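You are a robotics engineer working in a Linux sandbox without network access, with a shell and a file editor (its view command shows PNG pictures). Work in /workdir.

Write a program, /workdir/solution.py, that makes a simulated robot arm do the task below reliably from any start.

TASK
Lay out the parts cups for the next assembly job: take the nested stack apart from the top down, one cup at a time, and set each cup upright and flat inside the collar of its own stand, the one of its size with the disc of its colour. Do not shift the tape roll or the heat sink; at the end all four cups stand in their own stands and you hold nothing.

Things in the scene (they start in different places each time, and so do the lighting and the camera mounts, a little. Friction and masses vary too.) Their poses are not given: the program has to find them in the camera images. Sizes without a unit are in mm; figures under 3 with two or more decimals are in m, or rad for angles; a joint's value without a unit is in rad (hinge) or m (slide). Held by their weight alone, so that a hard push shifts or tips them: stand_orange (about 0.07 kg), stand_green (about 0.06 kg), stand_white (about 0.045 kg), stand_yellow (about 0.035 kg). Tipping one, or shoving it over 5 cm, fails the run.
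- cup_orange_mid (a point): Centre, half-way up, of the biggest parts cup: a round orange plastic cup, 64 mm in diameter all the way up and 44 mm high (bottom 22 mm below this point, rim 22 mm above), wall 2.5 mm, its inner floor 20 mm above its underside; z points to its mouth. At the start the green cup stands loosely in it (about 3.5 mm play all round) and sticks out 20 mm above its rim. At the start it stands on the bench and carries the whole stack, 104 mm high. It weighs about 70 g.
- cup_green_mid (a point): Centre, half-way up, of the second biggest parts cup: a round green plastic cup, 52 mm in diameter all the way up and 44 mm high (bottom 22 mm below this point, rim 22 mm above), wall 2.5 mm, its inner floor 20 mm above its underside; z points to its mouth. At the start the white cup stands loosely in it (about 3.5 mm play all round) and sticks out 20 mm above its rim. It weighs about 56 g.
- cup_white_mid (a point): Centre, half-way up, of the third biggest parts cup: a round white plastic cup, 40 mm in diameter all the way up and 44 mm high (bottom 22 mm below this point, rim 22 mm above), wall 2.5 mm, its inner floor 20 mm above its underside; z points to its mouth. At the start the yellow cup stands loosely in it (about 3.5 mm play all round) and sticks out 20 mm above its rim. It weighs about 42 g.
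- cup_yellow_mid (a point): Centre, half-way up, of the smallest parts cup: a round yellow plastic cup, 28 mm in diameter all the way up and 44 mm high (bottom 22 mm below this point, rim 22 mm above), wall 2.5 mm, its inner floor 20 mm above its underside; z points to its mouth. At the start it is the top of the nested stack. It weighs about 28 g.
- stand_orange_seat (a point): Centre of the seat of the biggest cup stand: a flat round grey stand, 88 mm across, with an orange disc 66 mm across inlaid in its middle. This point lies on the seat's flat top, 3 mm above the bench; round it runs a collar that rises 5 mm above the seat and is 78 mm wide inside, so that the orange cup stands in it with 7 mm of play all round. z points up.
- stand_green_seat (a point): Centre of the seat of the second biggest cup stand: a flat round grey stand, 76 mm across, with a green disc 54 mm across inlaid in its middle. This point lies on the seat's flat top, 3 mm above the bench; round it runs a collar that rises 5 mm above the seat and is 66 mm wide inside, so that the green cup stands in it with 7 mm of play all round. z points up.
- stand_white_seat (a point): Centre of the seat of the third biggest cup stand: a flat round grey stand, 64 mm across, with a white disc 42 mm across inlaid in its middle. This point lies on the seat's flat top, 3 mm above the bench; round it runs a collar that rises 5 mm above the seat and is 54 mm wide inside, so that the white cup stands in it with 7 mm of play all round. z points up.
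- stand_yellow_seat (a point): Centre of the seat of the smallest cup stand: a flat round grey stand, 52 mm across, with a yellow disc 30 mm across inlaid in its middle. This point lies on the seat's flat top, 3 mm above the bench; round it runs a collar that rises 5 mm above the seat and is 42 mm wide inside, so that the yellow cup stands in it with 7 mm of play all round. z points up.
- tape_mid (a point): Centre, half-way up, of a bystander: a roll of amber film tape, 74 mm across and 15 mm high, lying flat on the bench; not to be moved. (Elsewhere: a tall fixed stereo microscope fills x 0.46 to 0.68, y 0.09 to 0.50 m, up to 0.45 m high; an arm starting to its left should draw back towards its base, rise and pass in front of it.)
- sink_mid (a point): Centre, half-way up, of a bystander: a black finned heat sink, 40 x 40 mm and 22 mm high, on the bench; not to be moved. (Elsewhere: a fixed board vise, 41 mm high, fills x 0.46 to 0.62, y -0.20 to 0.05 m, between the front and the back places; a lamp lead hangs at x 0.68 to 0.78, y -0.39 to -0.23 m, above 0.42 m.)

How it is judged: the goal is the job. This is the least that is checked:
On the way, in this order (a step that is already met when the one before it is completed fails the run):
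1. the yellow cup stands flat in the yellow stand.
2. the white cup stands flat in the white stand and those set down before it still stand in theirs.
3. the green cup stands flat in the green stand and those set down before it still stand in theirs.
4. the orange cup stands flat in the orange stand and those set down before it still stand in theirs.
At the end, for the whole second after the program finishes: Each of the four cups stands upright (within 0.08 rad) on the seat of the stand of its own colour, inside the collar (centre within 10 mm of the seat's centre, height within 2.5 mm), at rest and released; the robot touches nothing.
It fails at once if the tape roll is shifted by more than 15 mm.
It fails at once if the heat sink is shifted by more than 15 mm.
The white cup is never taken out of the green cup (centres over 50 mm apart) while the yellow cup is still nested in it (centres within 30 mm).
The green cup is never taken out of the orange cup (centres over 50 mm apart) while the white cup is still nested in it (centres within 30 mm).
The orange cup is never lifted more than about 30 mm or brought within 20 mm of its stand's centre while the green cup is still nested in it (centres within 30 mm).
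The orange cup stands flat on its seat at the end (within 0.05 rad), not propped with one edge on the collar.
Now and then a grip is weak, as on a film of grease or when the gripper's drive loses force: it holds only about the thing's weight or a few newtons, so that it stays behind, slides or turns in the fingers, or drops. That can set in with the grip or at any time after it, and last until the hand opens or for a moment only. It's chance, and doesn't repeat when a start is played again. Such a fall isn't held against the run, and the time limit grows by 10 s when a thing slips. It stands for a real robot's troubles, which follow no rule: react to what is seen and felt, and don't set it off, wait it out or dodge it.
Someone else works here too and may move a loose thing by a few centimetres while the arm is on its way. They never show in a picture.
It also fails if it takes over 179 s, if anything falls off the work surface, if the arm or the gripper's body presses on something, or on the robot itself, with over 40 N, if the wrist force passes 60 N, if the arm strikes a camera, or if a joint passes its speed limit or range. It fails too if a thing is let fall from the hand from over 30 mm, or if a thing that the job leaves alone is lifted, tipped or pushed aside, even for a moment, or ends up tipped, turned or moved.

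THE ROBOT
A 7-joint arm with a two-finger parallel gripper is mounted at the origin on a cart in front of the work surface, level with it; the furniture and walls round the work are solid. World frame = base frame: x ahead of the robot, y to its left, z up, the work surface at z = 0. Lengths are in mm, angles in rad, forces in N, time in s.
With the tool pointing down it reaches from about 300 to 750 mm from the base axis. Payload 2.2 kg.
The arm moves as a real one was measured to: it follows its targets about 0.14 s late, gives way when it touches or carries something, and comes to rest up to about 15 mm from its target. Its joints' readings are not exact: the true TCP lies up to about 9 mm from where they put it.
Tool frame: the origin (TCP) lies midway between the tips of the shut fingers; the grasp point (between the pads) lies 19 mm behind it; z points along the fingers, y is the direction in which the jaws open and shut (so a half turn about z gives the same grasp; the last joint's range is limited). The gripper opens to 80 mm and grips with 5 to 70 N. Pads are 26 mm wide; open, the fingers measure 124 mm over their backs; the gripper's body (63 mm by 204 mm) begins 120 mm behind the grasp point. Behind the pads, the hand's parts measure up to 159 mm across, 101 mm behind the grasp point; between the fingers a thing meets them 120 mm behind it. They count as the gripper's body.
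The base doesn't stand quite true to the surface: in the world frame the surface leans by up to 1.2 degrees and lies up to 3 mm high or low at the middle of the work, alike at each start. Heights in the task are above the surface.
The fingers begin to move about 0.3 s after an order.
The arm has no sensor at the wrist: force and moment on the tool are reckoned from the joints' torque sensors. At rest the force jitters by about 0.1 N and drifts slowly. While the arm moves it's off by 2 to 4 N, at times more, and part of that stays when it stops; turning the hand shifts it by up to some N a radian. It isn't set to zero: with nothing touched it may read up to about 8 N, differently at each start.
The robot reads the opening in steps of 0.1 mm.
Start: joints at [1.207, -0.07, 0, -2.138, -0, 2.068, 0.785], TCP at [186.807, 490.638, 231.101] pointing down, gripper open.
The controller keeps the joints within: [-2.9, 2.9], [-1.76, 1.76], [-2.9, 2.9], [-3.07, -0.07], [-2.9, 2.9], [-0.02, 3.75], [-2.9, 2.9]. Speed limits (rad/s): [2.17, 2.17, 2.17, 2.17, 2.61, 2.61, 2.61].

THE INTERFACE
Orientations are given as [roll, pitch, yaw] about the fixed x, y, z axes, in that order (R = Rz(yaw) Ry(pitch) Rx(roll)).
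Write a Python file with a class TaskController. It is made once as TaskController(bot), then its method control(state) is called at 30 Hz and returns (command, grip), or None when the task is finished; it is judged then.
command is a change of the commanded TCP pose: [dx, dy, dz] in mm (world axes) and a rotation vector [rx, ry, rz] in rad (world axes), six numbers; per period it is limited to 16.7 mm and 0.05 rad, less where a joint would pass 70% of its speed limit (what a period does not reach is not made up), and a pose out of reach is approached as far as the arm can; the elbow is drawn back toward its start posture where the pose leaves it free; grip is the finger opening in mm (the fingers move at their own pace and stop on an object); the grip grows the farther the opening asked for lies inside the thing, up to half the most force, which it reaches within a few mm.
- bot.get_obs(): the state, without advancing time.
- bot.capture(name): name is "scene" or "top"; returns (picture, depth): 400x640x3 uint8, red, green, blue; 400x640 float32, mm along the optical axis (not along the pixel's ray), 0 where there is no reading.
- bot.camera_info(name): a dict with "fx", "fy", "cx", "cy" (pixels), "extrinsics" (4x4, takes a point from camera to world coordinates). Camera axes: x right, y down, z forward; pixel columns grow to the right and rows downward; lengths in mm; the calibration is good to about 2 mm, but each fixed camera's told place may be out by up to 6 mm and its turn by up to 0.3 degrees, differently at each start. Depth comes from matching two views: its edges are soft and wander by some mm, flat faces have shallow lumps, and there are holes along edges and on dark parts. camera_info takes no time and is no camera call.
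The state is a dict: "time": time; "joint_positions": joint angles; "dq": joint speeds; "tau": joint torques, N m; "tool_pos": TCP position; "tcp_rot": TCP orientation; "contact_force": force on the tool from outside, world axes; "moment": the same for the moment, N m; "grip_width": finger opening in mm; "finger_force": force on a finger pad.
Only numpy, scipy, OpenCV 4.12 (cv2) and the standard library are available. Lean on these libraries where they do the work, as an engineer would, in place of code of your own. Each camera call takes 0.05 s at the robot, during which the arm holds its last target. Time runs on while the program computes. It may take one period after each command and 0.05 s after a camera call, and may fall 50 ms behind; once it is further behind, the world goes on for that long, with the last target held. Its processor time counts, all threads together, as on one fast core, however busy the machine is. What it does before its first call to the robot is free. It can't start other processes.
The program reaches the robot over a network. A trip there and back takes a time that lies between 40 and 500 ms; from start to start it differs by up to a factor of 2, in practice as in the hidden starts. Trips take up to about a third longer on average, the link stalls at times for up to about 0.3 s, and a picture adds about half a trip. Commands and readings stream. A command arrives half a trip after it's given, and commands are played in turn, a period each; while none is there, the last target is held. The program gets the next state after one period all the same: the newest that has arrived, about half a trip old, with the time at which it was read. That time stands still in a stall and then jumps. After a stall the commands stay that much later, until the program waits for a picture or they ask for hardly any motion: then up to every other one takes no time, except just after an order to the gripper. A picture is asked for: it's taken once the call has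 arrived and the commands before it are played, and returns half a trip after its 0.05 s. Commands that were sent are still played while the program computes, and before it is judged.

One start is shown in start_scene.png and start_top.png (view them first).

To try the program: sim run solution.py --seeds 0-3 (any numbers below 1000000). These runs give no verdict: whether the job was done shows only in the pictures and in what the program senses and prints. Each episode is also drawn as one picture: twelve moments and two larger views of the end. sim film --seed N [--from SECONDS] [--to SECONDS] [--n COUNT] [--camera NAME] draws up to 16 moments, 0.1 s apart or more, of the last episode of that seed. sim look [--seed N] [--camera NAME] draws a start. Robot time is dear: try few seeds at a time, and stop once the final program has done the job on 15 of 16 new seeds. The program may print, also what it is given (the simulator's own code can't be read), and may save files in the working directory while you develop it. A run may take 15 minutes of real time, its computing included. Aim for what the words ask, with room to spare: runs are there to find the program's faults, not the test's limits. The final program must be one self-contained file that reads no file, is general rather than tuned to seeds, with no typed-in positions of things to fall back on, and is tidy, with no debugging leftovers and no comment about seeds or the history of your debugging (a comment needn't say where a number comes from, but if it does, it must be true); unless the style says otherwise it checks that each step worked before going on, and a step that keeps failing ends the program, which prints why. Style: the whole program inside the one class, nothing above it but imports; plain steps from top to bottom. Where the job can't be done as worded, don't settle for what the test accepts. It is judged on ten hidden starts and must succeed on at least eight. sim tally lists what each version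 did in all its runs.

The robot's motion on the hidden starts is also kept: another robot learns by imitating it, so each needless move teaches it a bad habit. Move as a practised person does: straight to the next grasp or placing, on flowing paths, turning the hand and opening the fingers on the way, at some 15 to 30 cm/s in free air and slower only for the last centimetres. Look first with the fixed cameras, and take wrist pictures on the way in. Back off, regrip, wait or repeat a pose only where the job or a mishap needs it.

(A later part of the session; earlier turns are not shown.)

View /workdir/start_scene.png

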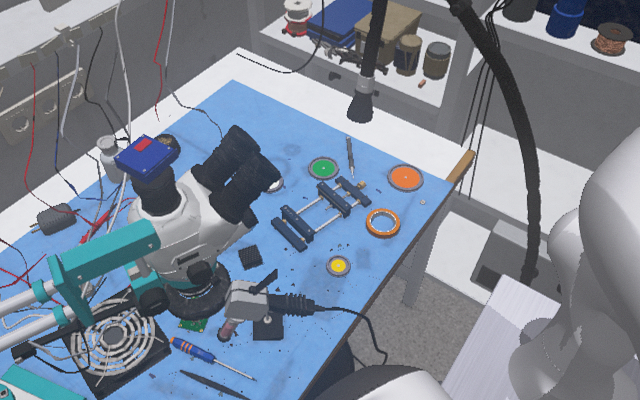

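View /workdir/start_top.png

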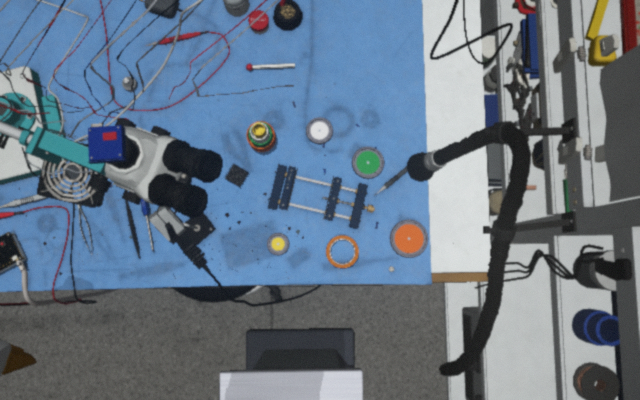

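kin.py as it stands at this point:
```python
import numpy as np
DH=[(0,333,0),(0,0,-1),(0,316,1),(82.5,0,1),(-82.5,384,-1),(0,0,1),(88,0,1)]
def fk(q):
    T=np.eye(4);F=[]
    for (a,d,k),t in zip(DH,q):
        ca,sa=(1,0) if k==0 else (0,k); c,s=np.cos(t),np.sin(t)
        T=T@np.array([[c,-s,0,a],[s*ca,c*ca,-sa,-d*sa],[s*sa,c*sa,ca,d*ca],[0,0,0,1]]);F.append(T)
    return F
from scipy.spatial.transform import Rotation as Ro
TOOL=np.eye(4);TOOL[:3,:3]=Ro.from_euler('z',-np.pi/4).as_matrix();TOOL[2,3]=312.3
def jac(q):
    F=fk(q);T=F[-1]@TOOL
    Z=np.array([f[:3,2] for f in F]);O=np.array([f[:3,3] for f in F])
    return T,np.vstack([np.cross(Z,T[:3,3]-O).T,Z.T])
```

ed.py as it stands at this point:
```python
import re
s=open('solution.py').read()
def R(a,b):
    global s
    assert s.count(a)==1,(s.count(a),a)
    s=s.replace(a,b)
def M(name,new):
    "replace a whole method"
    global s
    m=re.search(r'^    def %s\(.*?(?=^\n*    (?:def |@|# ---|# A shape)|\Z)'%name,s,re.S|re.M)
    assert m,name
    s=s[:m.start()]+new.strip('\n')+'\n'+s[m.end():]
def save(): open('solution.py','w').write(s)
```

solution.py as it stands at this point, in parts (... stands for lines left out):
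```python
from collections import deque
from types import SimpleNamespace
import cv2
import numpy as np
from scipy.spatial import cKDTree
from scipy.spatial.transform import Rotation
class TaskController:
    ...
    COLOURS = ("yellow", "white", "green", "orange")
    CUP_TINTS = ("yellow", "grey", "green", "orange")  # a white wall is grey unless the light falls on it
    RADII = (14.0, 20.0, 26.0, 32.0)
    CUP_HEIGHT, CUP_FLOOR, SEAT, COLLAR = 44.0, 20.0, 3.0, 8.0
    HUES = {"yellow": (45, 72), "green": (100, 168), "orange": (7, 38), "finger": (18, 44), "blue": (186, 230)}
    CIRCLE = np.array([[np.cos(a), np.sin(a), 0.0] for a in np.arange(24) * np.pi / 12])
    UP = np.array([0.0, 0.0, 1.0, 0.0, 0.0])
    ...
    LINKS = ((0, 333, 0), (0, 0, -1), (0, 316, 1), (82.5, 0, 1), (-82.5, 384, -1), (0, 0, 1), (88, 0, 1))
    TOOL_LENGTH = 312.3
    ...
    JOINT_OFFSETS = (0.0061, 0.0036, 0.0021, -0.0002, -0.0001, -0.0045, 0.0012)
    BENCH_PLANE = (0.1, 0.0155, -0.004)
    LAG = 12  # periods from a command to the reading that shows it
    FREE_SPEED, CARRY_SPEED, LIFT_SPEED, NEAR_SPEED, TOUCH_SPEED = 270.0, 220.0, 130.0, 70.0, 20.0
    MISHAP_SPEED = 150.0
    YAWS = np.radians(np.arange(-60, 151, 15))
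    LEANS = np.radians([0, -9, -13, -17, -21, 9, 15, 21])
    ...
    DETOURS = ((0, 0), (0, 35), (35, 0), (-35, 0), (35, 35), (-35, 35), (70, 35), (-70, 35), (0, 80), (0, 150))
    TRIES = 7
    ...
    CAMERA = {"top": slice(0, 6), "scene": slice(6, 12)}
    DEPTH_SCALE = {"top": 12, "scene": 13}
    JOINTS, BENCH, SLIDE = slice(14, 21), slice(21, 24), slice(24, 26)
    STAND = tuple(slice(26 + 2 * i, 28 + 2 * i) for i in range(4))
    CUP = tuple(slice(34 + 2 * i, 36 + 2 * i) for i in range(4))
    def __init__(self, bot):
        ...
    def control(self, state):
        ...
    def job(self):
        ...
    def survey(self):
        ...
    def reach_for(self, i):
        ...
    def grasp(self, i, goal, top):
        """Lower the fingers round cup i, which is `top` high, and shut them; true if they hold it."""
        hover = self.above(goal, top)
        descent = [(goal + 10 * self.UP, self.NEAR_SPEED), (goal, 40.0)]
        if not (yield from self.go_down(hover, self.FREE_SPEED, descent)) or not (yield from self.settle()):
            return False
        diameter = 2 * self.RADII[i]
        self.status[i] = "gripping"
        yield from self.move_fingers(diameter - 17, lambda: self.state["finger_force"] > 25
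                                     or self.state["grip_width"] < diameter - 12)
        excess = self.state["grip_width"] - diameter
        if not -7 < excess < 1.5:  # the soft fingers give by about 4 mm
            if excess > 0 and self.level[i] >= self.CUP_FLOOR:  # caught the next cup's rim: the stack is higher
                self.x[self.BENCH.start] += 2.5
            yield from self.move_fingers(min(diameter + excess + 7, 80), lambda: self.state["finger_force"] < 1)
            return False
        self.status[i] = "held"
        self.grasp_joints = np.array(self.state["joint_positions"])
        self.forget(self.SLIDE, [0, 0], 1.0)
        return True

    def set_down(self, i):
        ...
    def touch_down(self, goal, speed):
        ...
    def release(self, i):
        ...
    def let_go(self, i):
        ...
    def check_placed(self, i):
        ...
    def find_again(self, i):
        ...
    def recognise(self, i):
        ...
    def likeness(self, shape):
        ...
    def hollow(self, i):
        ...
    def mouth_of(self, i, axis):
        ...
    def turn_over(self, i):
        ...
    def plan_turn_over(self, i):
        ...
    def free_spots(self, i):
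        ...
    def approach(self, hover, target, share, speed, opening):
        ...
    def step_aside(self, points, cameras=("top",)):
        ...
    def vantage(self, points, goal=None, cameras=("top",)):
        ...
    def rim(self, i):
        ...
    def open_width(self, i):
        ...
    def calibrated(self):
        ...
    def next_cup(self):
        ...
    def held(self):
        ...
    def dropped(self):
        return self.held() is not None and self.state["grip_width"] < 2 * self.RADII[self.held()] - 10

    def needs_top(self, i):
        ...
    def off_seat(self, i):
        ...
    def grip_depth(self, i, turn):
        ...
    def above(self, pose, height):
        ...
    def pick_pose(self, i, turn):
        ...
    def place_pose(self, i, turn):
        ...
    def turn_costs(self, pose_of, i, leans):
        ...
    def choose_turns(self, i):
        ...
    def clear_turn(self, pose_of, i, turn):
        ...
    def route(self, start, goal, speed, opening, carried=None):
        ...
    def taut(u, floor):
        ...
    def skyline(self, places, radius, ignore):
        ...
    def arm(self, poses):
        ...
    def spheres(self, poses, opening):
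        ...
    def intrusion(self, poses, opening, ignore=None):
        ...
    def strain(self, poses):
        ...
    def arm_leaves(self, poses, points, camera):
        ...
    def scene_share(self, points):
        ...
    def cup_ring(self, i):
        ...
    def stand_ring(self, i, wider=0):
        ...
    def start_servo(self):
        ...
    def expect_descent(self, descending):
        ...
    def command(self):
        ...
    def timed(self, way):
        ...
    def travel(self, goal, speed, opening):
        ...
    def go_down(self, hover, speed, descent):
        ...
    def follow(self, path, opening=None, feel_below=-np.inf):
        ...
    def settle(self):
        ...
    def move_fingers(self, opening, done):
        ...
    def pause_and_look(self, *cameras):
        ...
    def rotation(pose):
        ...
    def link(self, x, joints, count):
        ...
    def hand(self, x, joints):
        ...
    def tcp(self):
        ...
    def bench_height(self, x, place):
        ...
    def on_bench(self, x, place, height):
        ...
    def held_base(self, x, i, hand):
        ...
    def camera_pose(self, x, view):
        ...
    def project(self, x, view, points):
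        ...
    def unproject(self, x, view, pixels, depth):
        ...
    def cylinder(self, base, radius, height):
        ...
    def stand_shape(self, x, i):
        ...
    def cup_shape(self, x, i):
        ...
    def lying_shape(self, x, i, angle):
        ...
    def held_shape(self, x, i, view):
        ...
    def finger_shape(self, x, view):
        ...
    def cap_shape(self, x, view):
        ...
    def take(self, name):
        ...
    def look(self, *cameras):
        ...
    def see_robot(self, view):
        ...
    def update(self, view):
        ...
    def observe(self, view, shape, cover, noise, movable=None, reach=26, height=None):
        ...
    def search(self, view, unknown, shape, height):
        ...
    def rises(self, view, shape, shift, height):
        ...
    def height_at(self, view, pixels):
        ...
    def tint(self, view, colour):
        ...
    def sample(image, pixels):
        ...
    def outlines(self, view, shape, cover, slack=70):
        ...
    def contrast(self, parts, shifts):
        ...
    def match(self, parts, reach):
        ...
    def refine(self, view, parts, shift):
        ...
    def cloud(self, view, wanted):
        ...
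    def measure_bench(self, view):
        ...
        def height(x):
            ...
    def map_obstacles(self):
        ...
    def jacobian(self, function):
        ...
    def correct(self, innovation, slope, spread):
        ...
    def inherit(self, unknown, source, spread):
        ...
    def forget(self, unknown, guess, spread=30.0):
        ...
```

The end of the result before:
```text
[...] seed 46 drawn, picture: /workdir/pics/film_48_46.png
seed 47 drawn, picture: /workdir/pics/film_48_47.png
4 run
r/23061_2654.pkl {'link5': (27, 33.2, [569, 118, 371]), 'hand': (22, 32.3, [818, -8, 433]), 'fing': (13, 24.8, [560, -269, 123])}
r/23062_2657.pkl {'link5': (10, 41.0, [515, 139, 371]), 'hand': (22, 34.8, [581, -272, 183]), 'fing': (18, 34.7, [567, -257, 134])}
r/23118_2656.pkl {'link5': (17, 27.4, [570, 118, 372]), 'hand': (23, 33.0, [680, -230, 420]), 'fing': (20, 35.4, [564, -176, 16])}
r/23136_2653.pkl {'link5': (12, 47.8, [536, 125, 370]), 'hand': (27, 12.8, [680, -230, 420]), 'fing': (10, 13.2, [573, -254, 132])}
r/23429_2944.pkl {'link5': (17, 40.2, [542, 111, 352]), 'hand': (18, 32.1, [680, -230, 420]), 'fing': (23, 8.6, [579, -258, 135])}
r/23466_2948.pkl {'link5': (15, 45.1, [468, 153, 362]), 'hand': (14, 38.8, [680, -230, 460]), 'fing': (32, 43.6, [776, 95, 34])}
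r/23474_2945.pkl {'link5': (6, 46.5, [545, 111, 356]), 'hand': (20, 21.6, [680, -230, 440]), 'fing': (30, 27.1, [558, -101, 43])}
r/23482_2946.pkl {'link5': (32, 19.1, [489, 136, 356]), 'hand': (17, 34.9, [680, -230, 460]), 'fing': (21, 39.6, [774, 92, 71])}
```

```bash
cd /workdir && cat > c2.py <<'EOF'
import pickle,numpy as np,sys
from kin import *
from scipy.spatial import cKDTree
from solution import TaskController as T
np.set_printoptions(suppress=True,precision=0,linewidth=170)
D=pickle.load(open(sys.argv[1],'rb'));L=D['log'];tree=cKDTree(D['pts']);c=T(None)
for l in L[::3]:
    t=l[0]['time']
    if not float(sys.argv[2])<t<float(sys.argv[3]): continue
    F=fk(l[0]['joint_positions']+D['x'][14:21]);M=F[4]
    S=np.array([(0,y,z,r) for y,z,r in [(0,0,52),(45,0,50),(85,0,50),(95,-70,36),(85,-140,38),(45,-215,58)]],float);P=S[:,:3]@M[:3,:3].T+M[:3,3];d=tree.query(P)[0]-S[:,3]
    ce,r,m=c.spheres(l[1][None],80);dm=tree.query(ce[0,-8:-2])[0]-r[-8:-2]
    print('%.1f'%t,l[1][:3],np.degrees(l[1][3:]),d,dm,P[2],ce[0,-6],np.degrees(l[0]['joint_positions']))
EOF
python c2.py r/23474_2945.pkl 44.8 47.5; echo; python c2.py r/23062_2657.pkl 39.5 41.6
```

```text
44.8 [693. -70.  21.] [-60.   0.] [124.  84.  50.  41.  75. 131.] [119.  80.  45.  36.  71. 127.] [619.  20. 337.] [614.  23. 333.] [ -8.  40.   2. -90.  -2. 129.  99.]
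44.9 [693. -70.  21.] [-60.   0.] [124.  84.  50.  41.  75. 131.] [119.  80.  45.  36.  71. 127.] [619.  20. 337.] [614.  23. 333.] [ -8.  40.   2. -90.  -2. 129.  99.]
45.0 [693. -70.  21.] [-60.   0.] [124.  84.  50.  41.  75. 131.] [119.  80.  45.  36.  71. 127.] [619.  20. 336.] [614.  23. 333.] [ -8.  40.   2. -90.  -2. 129.  99.]
45.1 [693. -70.  21.] [-60.   0.] [124.  84.  50.  41.  74. 131.] [119.  80.  45.  37.  71. 128.] [619.  20. 336.] [614.  23. 333.] [ -8.  40.   2. -90.  -2. 129.  99.]
45.2 [693. -70.  25.] [-60.   0.] [124.  84.  50.  41.  74. 131.] [119.  79.  45.  38.  74. 130.] [619.  20. 336.] [614.  23. 337.] [ -8.  40.   2. -90.  -2. 129.  99.]
45.3 [693. -70.  34.] [-60.   0.] [124.  84.  50.  41.  74. 131.] [119.  80.  46.  42.  79. 134.] [619.  20. 336.] [614.  23. 346.] [ -8.  40.   2. -90.  -2. 129.  99.]
45.4 [693. -70.  47.] [-60.   0.] [124.  84.  50.  41.  74. 131.] [120.  81.  47.  48.  86. 139.] [619.  20. 336.] [614.  23. 359.] [ -8.  40.   2. -90.  -2. 129.  99.]
45.5 [693. -70.  60.] [-60.  -0.] [123.  84.  50.  41.  74. 130.] [121.  82.  49.  53.  92. 145.] [619.  21. 336.] [613.  24. 372.] [ -8.  40.   2. -90.  -2. 129.  99.]
45.6 [689. -70.  74.] [-60.  -1.] [123.  84.  49.  40.  74. 130.] [119.  80.  46.  58. 100. 152.] [619.  21. 336.] [606.  27. 384.] [ -8.  40.   2. -90.  -2. 129.  99.]
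45.7 [680. -69.  89.] [-60.  -3.] [123.  83.  49.  41.  75. 131.] [112.  72.  37.  62. 110. 162.] [619.  21. 338.] [587.  35. 394.] [ -8.  40.   2. -90.  -2. 129.  99.]
45.8 [666. -69. 103.] [-60.  -7.] [123.  83.  49.  42.  77. 133.] [103.  62.  27.  67. 115. 173.] [619.  22. 343.] [560.  46. 400.] [ -8.  40.   2. -90.  -2. 129.  99.]
45.9 [651. -68. 111.] [-60. -10.] [123.  84.  50.  48.  85. 139.] [ 96.  57.  21.  72. 120. 183.] [618.  22. 356.] [529.  56. 398.] [ -8.  38.   2. -90.  -2. 128.  99.]
46.0 [635. -67. 110.] [-60. -14.] [122.  84.  50.  53.  91. 145.] [ 90.  53.  25.  69. 125. 190.] [617.  24. 371.] [496.  63. 386.] [ -7.  37.   1. -90.  -2. 128.  99.]
46.1 [619. -66. 102.] [-60. -18.] [118.  79.  46.  56.  97. 150.] [ 87.  58.  27.  73. 131. 194.] [609.  29. 384.] [465.  67. 368.] [ -6.  34.   1. -92.  -3. 128. 100.]
46.2 [609. -65.  94.] [-60. -20.] [109.  69.  34.  56. 104. 156.] [ 87.  60.  35.  80. 137. 196.] [591.  40. 392.] [444.  67. 354.] [ -5.  31.  -0. -96.  -5. 130. 103.]
46.3 [605. -65.  90.] [-60. -21.] [100.  59.  23.  56. 105. 160.] [ 87.  61.  39.  84. 139. 197.] [575.  48. 394.] [437.  67. 348.] [ -3.  28.  -1. -99.  -8. 132. 105.]
46.4 [605. -65.  90.] [-60. -21.] [ 83.  43.   7.  57. 105. 168.] [ 87.  61.  40.  84. 140. 197.] [533.  64. 386.] [436.  67. 348.] [   0.   23.   -3. -108.  -15.  137.  112.]
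46.5 [605. -65.  90.] [-60. -21.] [ 75.  39.  11.  53. 109. 173.] [ 87.  61.  40.  84. 140. 197.] [500.  72. 371.] [436.  67. 348.] [   3.   20.   -5. -114.  -21.  141.  118.]
47.4 [605. -65.  90.] [-60. -21.] [ 80.  55.  31.  71. 126. 183.] [ 87.  61.  40.  84. 140. 197.] [447.  70. 344.] [436.  67. 348.] [   7.   16.   -8. -124.  -29.  147.  127.]

39.6 [691. -73.  23.] [-60.   0.] [140. 101.  66.  55.  81. 134.] [133.  94.  59.  49.  77. 130.] [618.  16. 338.] [613.  21. 335.] [ -8.  40.   1. -90.  -0. 130.  98.]
39.7 [691. -73.  29.] [-60.   0.] [140. 101.  66.  55.  81. 134.] [133.  94.  58.  50.  80. 133.] [618.  16. 338.] [613.  21. 341.] [ -8.  40.   1. -90.  -0. 130.  98.]
39.8 [691. -73.  39.] [-60.   0.] [140. 101.  66.  54.  81. 134.] [133.  94.  58.  54.  85. 137.] [618.  16. 338.] [613.  21. 351.] [ -8.  40.   1. -90.  -0. 130.  98.]
39.9 [691. -73.  52.] [-60.  -0.] [139. 100.  65.  54.  81. 134.] [134.  94.  59.  57.  91. 143.] [618.  16. 338.] [613.  21. 364.] [ -8.  40.   1. -90.  -0. 130.  98.]
40.0 [690. -73.  66.] [-60.  -0.] [139. 100.  65.  54.  81. 133.] [134.  94.  59.  61.  97. 149.] [618.  16. 338.] [610.  22. 377.] [ -8.  40.   1. -90.  -0. 130.  98.]
40.1 [685. -71.  81.] [-60.  -1.] [139. 100.  65.  54.  81. 134.] [129.  88.  52.  64. 105. 156.] [618.  16. 339.] [600.  28. 390.] [ -8.  40.   1. -90.  -0. 130.  98.]
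40.2 [676. -67.  99.] [-60.  -4.] [139.  99.  64.  56.  84. 137.] [120.  79.  40.  67. 113. 166.] [618.  16. 346.] [581.  39. 402.] [ -8.  39.   1. -90.  -0. 129.  98.]
40.3 [664. -62. 116.] [-60.  -7.] [137.  99.  64.  59.  89. 141.] [111.  69.  31.  71. 119. 178.] [618.  17. 355.] [556.  52. 412.] [ -8.  38.   1. -90.  -0. 129.  98.]
40.4 [649. -57. 128.] [-60. -10.] [134.  99.  64.  61.  95. 146.] [102.  62.  27.  73. 126. 189.] [617.  18. 369.] [526.  66. 415.] [ -8.  37.   1. -90.  -0. 128.  98.]
40.5 [633. -51. 133.] [-60. -14.] [135.  95.  60.  62.  99. 151.] [ 93.  56.  25.  74. 134. 199.] [613.  22. 382.] [493.  79. 409.] [ -7.  35.   1. -91.  -1. 128.  99.]
40.6 [618. -45. 131.] [-60. -18.] [125.  85.  48.  63. 104. 156.] [ 85.  54.  22.  78. 142. 207.] [600.  33. 396.] [462.  88. 396.] [ -6.  32.   0. -94.  -3. 128. 101.]
40.7 [608. -41. 127.] [-60. -20.] [112.  70.  32.  61. 108. 163.] [ 82.  50.  22.  83. 147. 210.] [579.  49. 406.] [443.  92. 386.] [ -4.  28.  -1. -98.  -7. 130. 104.]
40.8 [605. -40. 125.] [-60. -21.] [100.  58.  20.  62. 110. 170.] [ 81.  50.  22.  85. 149. 211.] [557.  63. 410.] [437.  93. 383.] [  -1.   24.   -2. -102.  -10.  132.  108.]
40.9 [605. -40. 125.] [-60. -21.] [ 86.  47.  12.  59. 115. 179.] [ 81.  50.  23.  85. 149. 211.] [524.  79. 407.] [436.  93. 383.] [   2.   20.   -3. -108.  -16.  134.  114.]
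41.0 [605. -40. 125.] [-60. -21.] [ 75.  40.  10.  60. 123. 188.] [ 81.  50.  23.  85. 149. 211.] [489.  92. 397.] [436.  93. 383.] [   4.   16.   -4. -115.  -22.  137.  121.]
```

```bash
cd /workdir && python - <<'EOF'
from ed import *
R("{np.clip(end[4], -0.37, 0.37), 0.0, -0.37}","{np.clip(end[4], -0.37, 0.37), 0.0}")
save()
EOF
cat > t3.py <<'EOF'
import pickle,glob,numpy as np
from solution import TaskController as T
np.set_printoptions(suppress=True,precision=0,linewidth=200)
class B:
    def __init__(s,D): s.D=D
    def capture(s,n): return s.D[n][0]
    def camera_info(s,n): return s.D[n+'_i']
    def get_obs(s): return s.D['st']
for f in sorted(glob.glob('d/*.pkl'))[:4]:
    D=pickle.load(open(f,'rb'));c=T(B(D));c.state=D['st'];c.start_servo();c.survey()
    for i in range(4):
        c.x[c.CUP[i]]=c.x[c.STAND[i]];c.level[i]=3;c.status[i]='seated'
    for i in range(4):
        p=c.x[c.STAND[i]]
        if p[0]<650: continue
        for y,l in ((120,0),(-60,0)) if p[1]<0 else ((135,-17),(-45,21)):
            c.ref=c.place_pose(i,np.radians([y,l]));pts=np.vstack([c.cup_ring(i),c.stand_ring(i)]);v,_=c.vantage(pts);w,cost=c.route(c.ref,v,1,80)
            P=np.array([q for q,_ in w]);ce,r,m=c.spheres(P,80);d=c.obstacles.query(ce)[0]-r
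            print(f,i,p,y,l,'->',v[:3],np.degrees(v[3:]),'seen %.2f'%c.arm_leaves(v[None],pts,'top')[0],'cost %.2f'%cost,'link5 gap',d[:,-8:].min().round(),'zmax',P[:,2].max().round())
EOF
python t3.py
```

```text
d/p0_880.pkl 0 [681.  61.] 135 -17 -> [705.  60. 160.] [135. -17.] seen 0.96 cost 0.00 link5 gap 44.0 zmax 160.0
d/p0_880.pkl 0 [681.  61.] -45 21 -> [505.  35.  90.] [-45.   0.] seen 1.00 cost 0.38 link5 gap 21.0 zmax 116.0
d/p0_880.pkl 2 [692. -77.] 120 0 -> [605.  10. 125.] [120.   0.] seen 1.00 cost 0.00 link5 gap 23.0 zmax 125.0
d/p0_880.pkl 2 [692. -77.] -60 0 -> [605.  10. 125.] [-60.   0.] seen 1.00 cost 0.00 link5 gap 23.0 zmax 125.0
d/p1_881.pkl 3 [696. -82.] 120 0 -> [555. -15.  90.] [120.   0.] seen 0.92 cost 0.00 link5 gap 25.0 zmax 90.0
d/p1_881.pkl 3 [696. -82.] -60 0 -> [555. -15.  90.] [-60.   0.] seen 0.92 cost 0.00 link5 gap 25.0 zmax 90.0
d/p2_879.pkl 1 [690. -70.] 120 0 -> [555.  10. 125.] [120.   0.] seen 1.00 cost 0.00 link5 gap 26.0 zmax 125.0
d/p2_879.pkl 1 [690. -70.] -60 0 -> [555.  10. 125.] [-60.   0.] seen 1.00 cost 0.00 link5 gap 26.0 zmax 125.0
d/p2_879.pkl 3 [689.  63.] 135 -17 -> [505.  35.  90.] [135.   0.] seen 1.00 cost 0.25 link5 gap 24.0 zmax 117.0
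d/p2_879.pkl 3 [689.  63.] -45 21 -> [505.  35.  90.] [-45.   0.] seen 1.00 cost 0.25 link5 gap 25.0 zmax 117.0
d/p3_877.pkl 0 [689.  63.] 135 -17 -> [655. -90.  90.] [135. -17.] seen 1.00 cost 0.00 link5 gap 42.0 zmax 90.0
d/p3_877.pkl 0 [689.  63.] -45 21 -> [580. -65.  90.] [-45.  21.] seen 0.92 cost 0.00 link5 gap 58.0 zmax 90.0
d/p3_877.pkl 2 [691. -68.] 120 0 -> [580.  10. 125.] [120.   0.] seen 0.92 cost 0.18 link5 gap 25.0 zmax 138.0
d/p3_877.pkl 2 [691. -68.] -60 0 -> [580.  10. 125.] [-60.   0.] seen 0.92 cost 0.18 link5 gap 25.0 zmax 138.0
```

```bash
cd /workdir && python - <<'EOF'
from ed import *
R("if not -7 < excess < 1.5:  # the soft fingers give by about 4 mm","if not -9 < excess < 1.5:  # the soft fingers give by 2 to 7 mm")
R('''2 * self.RADII[self.held()] - 10''','''2 * self.RADII[self.held()] - 12''')
save()
EOF
python t1.py 2>&1 | tail -20; sed -n 1,250p solution.py
```

```text
21864_2056 0 lying -> True 0.0 fallen [ 602.26 -121.27] [27.06] 0.14 [-0.5   0.87  0.  ]
      [ 603. -123.   12.] [120.  35.] [479.  62.  19.] [120. -55.] [0. 0. 1.] [16.4  0. ] 39 0.36
      the fallen yellow cup lies where the hand cannot safely turn it over
21932_2065 1 lying -> True 0.0 fallen [ 568.74 -193.94] [ 21.11 473.    37.6 ] 0.29 [1. 0. 0.]
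      [ 563. -194.   12.] [ 0. 35.] [384. -33.  13.] [ 60. -55.] [-0.  0.  1.] [11.81  0.53] 21 0.75
      the fallen white cup lies where the hand cannot safely turn it over
21636_2005 1 up -> True 0.0 fallen [ 443.48 -184.19] [373.36  33.07] 0.16 [-0.26  0.97  0.  ]
      [ 445. -188.   10.] [105.  25.] [405. -31.  16.] [ 90. -65.] [-0.  0.  1.] [0. 0.] 26 0.25
      [ 442. -180.   10.] [105. -25.] [ 375. -248.   16.] [60. 65.] [ 0. -0.  1.] [5.29 0.  ] 26 0.64
21119_1803 3 up -> True 0.0 waiting [431.81  22.64] [ 2.02  1.34 18.64 18.22 18.64] 0.15 None
21124_1802 1 nest -> True 40.0 waiting [692.83  54.57] [ 5.5  62.01 57.8  61.38] 0.05 None
21110_1800 0 nest -> True 60.0 waiting [685.63  52.92] [ 5.23 89.43 87.25 89.49] 0.04 None
21850_2074 1 invert -> False 0.0 lost [ 635.94 -334.79] [3.32 6.34 7.22] 0.17 None
21110_1800 0 seated -> True 3.0 seated [ 442.98 -254.58] [29.58 30.65 29.16] 0.06 None
21110_1800 1 seated -> False 0.0 lost [737.16   8.52] [] 0.21 None
21292_1879 0 seated -> True 3.0 seated [ 619.62 -172.65] [22.95 25.04 24.19] 0.07 None
21292_1879 2 seated -> True 3.0 seated [ 446.37 -251.86] [24.57 21.36 23.93] 0.07 None
20794_1641 1 seated -> True 3.0 seated [699.27 -72.56] [24.72 23.6  25.35] 0.11 None
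20794_1641 3 seated -> True 3.0 seated [684.4   57.67] [23.4  21.09 23.53] 0.04 None
21636_2005 0 seated -> False 0.0 lost [ 550. -100.] [] 0.02 None
from collections import deque
from types import SimpleNamespace

import cv2
import numpy as np
from scipy.spatial import cKDTree
from scipy.spatial.transform import Rotation


class TaskController:
    """Takes the stack of cups apart and sets each cup in its stand.

    One Kalman filter holds the errors of both cameras and of the joints, the bench plane and the
    places of the cups and stands. It is fed with outlines fitted in the pictures: cups, stands,
    the fingers (scene camera) and the dark cap on the wrist (top camera).
    A hand pose is [x, y, z, yaw, lean]; the lean is a turn about the jaws' axis. Units: mm, rad, N.
    """

    COLOURS = ("yellow", "white", "green", "orange")
    CUP_TINTS = ("yellow", "grey", "green", "orange")  # a white wall is grey unless the light falls on it
    RADII = (14.0, 20.0, 26.0, 32.0)
    CUP_HEIGHT, CUP_FLOOR, SEAT, COLLAR = 44.0, 20.0, 3.0, 8.0
    HUES = {"yellow": (45, 72), "green": (100, 168), "orange": (7, 38), "finger": (18, 44), "blue": (186, 230)}
    CIRCLE = np.array([[np.cos(a), np.sin(a), 0.0] for a in np.arange(24) * np.pi / 12])
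    UP = np.array([0.0, 0.0, 1.0, 0.0, 0.0])

    # The arm: (a, d, sign of the twist) of each link, and wrist to TCP.
    LINKS = ((0, 333, 0), (0, 0, -1), (0, 316, 1), (82.5, 0, 1), (-82.5, 384, -1), (0, 0, 1), (88, 0, 1))
    TOOL_LENGTH = 312.3
    # Calibration of the rig (joint offsets; the bench's height and slopes), refined by the filter in each run.
    JOINT_OFFSETS = (0.0061, 0.0036, 0.0021, -0.0002, -0.0001, -0.0045, 0.0012)
    BENCH_PLANE = (0.1, 0.0155, -0.004)
    LAG = 12  # periods from a command to the reading that shows it
    FREE_SPEED, CARRY_SPEED, LIFT_SPEED, NEAR_SPEED, TOUCH_SPEED = 270.0, 220.0, 130.0, 70.0, 20.0
    MISHAP_SPEED = 150.0
    YAWS = np.radians(np.arange(-60, 151, 15))
    LEANS = np.radians([0, -9, -13, -17, -21, 9, 15, 21])
    # A route's bow to the side and its extra rise, in the order in which they are tried.
    DETOURS = ((0, 0), (0, 35), (35, 0), (-35, 0), (35, 35), (-35, 35), (70, 35), (-70, 35), (0, 80), (0, 150))
    TRIES = 7

    # Where the unknowns lie in the filter's state.
    CAMERA = {"top": slice(0, 6), "scene": slice(6, 12)}
    DEPTH_SCALE = {"top": 12, "scene": 13}
    JOINTS, BENCH, SLIDE = slice(14, 21), slice(21, 24), slice(24, 26)
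    STAND = tuple(slice(26 + 2 * i, 28 + 2 * i) for i in range(4))
    CUP = tuple(slice(34 + 2 * i, 36 + 2 * i) for i in range(4))

    def __init__(self, bot):
        self.bot = bot
        camera = [3.5] * 3 + [0.003] * 3
        spread = camera * 2 + [0.005] * 2 + [0.002] * 7 + [1, 0.002, 0.002] + [1] * 18
        self.x = np.zeros(len(spread))
        self.x[self.JOINTS], self.x[self.BENCH] = self.JOINT_OFFSETS, self.BENCH_PLANE
        self.P = np.diag(np.square(spread))
        self.level = [self.CUP_FLOOR * (3 - i) for i in range(4)]  # each cup's underside above the bench
        self.status = ["waiting"] * 4  # or "gripping", "held", "placed", "seated", "lost", "fallen"
        self.mouth = None  # the way a fallen cup's mouth points
        self.cup_found, self.stand_found = [None] * 4, [None] * 4  # true, false, or None while hidden
        self.touched_high = False
        self.seen_robot = set()
        self.grasp_joints = None
        self.pick_turn = self.place_turn = None  # (yaw, lean) at the cup and at its stand
        self.views = {}  # each camera's last picture
        self.opening = 80.0
        self.steering = True
        self.state = None
        self.steps = self.job()

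    def control(self, state):
        self.state = state
        try:
            next(self.steps)
        except StopIteration:
            return None
        except RuntimeError as reason:
            print("Stopped:", reason)
            return None
        return self.command(), self.opening

    # ------------------------------------------------------------------ the job

    def job(self):
        self.start_servo()
        self.survey()
        tries = [0] * 4
        while self.status != ["seated"] * 4:
            i = self.next_cup()
            if i is None:
                yield from self.check_placed(max(k for k in range(4) if self.status[k] == "placed"))
                continue
            tries[i] += 1
            if tries[i] > self.TRIES:
                raise RuntimeError(f"the {self.COLOURS[i]} cup is not in its stand after {self.TRIES} tries")
            if self.status[i] == "lost":
                yield from self.find_again(i)
            if self.status[i] == "fallen":
                print(f"The {self.COLOURS[i]} cup has fallen over.")
                yield from self.turn_over(i)
                continue
            self.choose_turns(i)
            if not (yield from self.reach_for(i)):
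                continue
            self.pick_turn = self.clear_turn(self.pick_pose, i, self.pick_turn)
            if not (yield from self.grasp(i, self.pick_pose(i, self.pick_turn), self.rim(i))):
                print(f"The fingers missed the {self.COLOURS[i]} cup.")
                self.status[i] = "waiting"
                self.inherit(self.CUP[i], self.CUP[i], 4.0)
                continue
            if not (yield from self.set_down(i)):
                print(f"The {self.COLOURS[i]} cup slipped out of the fingers.")
                stayed_behind = np.linalg.norm(self.tcp()[:2] - self.x[self.CUP[i]]) < 30
                self.status[i] = "waiting" if stayed_behind else "lost"
                self.inherit(self.CUP[i], self.CUP[i], 3.0)
                self.opening = self.open_width(i)
                continue
            yield from self.release(i)
        print("All four cups stand in their stands.")

    def survey(self):
        """First look: the bench, the stands, the stack and whatever is in the way."""
        top, scene = self.take("top"), self.take("scene")
        self.first_views = dict(self.views)
        for view in (top, scene):
            self.measure_bench(view)
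        for i, colour in enumerate(self.COLOURS):
            if not self.search(top, self.STAND[i], lambda x: self.stand_shape(x, i), self.SEAT):
                raise RuntimeError(f"the {colour} stand is not to be seen")
        if not self.search(top, self.CUP[0], lambda x: self.cup_shape(x, 0), self.rim(0)):
            raise RuntimeError("the stack is not to be seen")
        for i in (1, 2, 3):
            self.forget(self.CUP[i], self.x[self.CUP[0]])
        for view in (top, scene):
            for i in (1, 2, 3):
                self.observe(view, lambda x: self.stand_shape(x, i), [], noise=0.35)
            self.update(view)
        self.map_obstacles()

    def reach_for(self, i):
        """Bring the open hand towards cup i; true if the cup is there and those before it are in their stands."""
        self.cup_found[i] = None
        hover = self.above(self.pick_pose(i, self.pick_turn), self.rim(i))
        yield from self.approach(hover, self.cup_ring(i), 0.6, self.FREE_SPEED, self.open_width(i))
        if not self.cup_found[i] and self.status[i] == "waiting":
            yield from self.step_aside(self.cup_ring(i))
        if not self.cup_found[i]:
            self.status[i] = "lost"
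        return self.status[i] == "waiting" and self.next_cup() == i

    def grasp(self, i, goal, top):
        """Lower the fingers round cup i, which is `top` high, and shut them; true if they hold it."""
        hover = self.above(goal, top)
        descent = [(goal + 10 * self.UP, self.NEAR_SPEED), (goal, 40.0)]
        if not (yield from self.go_down(hover, self.FREE_SPEED, descent)) or not (yield from self.settle()):
            return False
        diameter = 2 * self.RADII[i]
        self.status[i] = "gripping"
        yield from self.move_fingers(diameter - 17, lambda: self.state["finger_force"] > 25
                                     or self.state["grip_width"] < diameter - 12)
        excess = self.state["grip_width"] - diameter
        if not -9 < excess < 1.5:  # the soft fingers give by 2 to 7 mm
            if excess > 0 and self.level[i] >= self.CUP_FLOOR:  # caught the next cup's rim: the stack is higher
                self.x[self.BENCH.start] += 2.5
            yield from self.move_fingers(min(diameter + excess + 7, 80), lambda: self.state["finger_force"] < 1)
            return False
        self.status[i] = "held"
        self.grasp_joints = np.array(self.state["joint_positions"])
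        self.forget(self.SLIDE, [0, 0], 1.0)
        return True

    def set_down(self, i):
        """Carry cup i to its stand and lower it until it is borne; false if it is lost on the way."""
        self.stand_found[i] = None
        hover = self.place_pose(i, self.place_turn) + 30 * self.UP
        yield from self.approach(hover, self.stand_ring(i), 0.35, self.CARRY_SPEED, self.opening)
        in_sight = self.stand_found[i] and self.scene_share(self.stand_ring(i)) >= 0.35
        for _ in range(2):
            if self.stand_found[i] is False and not self.dropped():
                yield from self.step_aside(self.stand_ring(i, 20))
                in_sight = True
            if self.dropped():
                return False
            self.place_turn = self.clear_turn(self.place_pose, i, self.place_turn)
            goal = self.place_pose(i, self.place_turn)
            yield from self.touch_down(goal, self.CARRY_SPEED)
            if self.dropped():
                return False
            self.touched_high = self.tcp()[2] - goal[2] > 3.5
            if in_sight or not self.touched_high:
                break
            print(f"The {self.COLOURS[i]} cup met something above its seat; looking at the stand again.")
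            self.stand_found[i] = False
        return True

    def touch_down(self, goal, speed):
        descent = [(goal + 13 * self.UP, self.NEAR_SPEED), (goal - 18 * self.UP, self.TOUCH_SPEED)]
        yield from self.go_down(goal + 30 * self.UP, speed, descent)

    def release(self, i):
        """Let go. A cup that came down to seat height is confirmed by a later look, any other at once."""
        base = self.held_base(self.x, i, self.hand(self.x, self.state["joint_positions"]))
        yield from self.let_go(i)
        self.forget(self.CUP[i], base[:2], 2.5)
        self.level[i], self.status[i] = self.SEAT, "placed"
        if self.touched_high:
            yield from self.check_placed(i)

    def let_go(self, i):
        wide = self.open_width(i)
        if not (yield from self.move_fingers(wide, lambda: self.state["grip_width"] > wide - 10)):
            raise RuntimeError("the fingers do not open")

    def check_placed(self, i):
        """Get the hand out of the way of a cup that was set down and see that it is seated."""
        if not self.needs_top(i) and np.linalg.norm(self.ref[:2] - self.x[self.CUP[i]]) < 20:
            yield from self.follow(self.timed([(self.ref + 60 * self.UP, self.LIFT_SPEED)]))
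            yield from self.pause_and_look("scene")
        if self.status[i] == "placed":
            rings = [ring(k) for k in range(4) if self.status[k] == "placed" and (k == i or self.needs_top(k))
                     for ring in (self.cup_ring, self.stand_ring)]
            yield from self.step_aside(np.vstack(rings))
        if self.status[i] == "placed":
            self.status[i] = "lost"

    # ------------------------------------------------------------------ mishaps

    def find_again(self, i):
        """Look for a cup that is not where it should be: close by at first, then all over the bench."""
        self.status[:i] = ["placed" if status == "seated" else status for status in self.status[:i]]
        near = self.CIRCLE * 90 + [*self.tcp()[:2], 20]
        bench = np.array([[x, y, 20] for x in range(400, 760, 50) for y in range(-300, 120, 50)])
        laid_down = self.mouth
        for area in (near, bench):
            yield from self.step_aside(area)
            if not self.recognise(i):
                continue
            ring = self.CIRCLE[::2] * (self.RADII[i] + 12) + self.on_bench(self.x, self.x[self.CUP[i]], 25)
            cameras = ("top", "scene") if self.status[i] == "fallen" and laid_down is None else ("top",)
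            if all(self.arm_leaves(self.ref[None], ring, camera)[0] > 0.9 for camera in cameras):
                return
            yield from self.step_aside(ring, ("top", "scene"))
            self.mouth = laid_down
            if self.recognise(i):
                return
        raise RuntimeError(f"the {self.COLOURS[i]} cup is not to be seen on the bench")

    def recognise(self, i):
        """Find cup i in the last pictures: in its stand, in the stack, or anywhere on the bench."""
        view, standing = self.views["top"], lambda x: self.cup_shape(x, i)
        seats = [(self.SEAT, self.STAND[i])]
```

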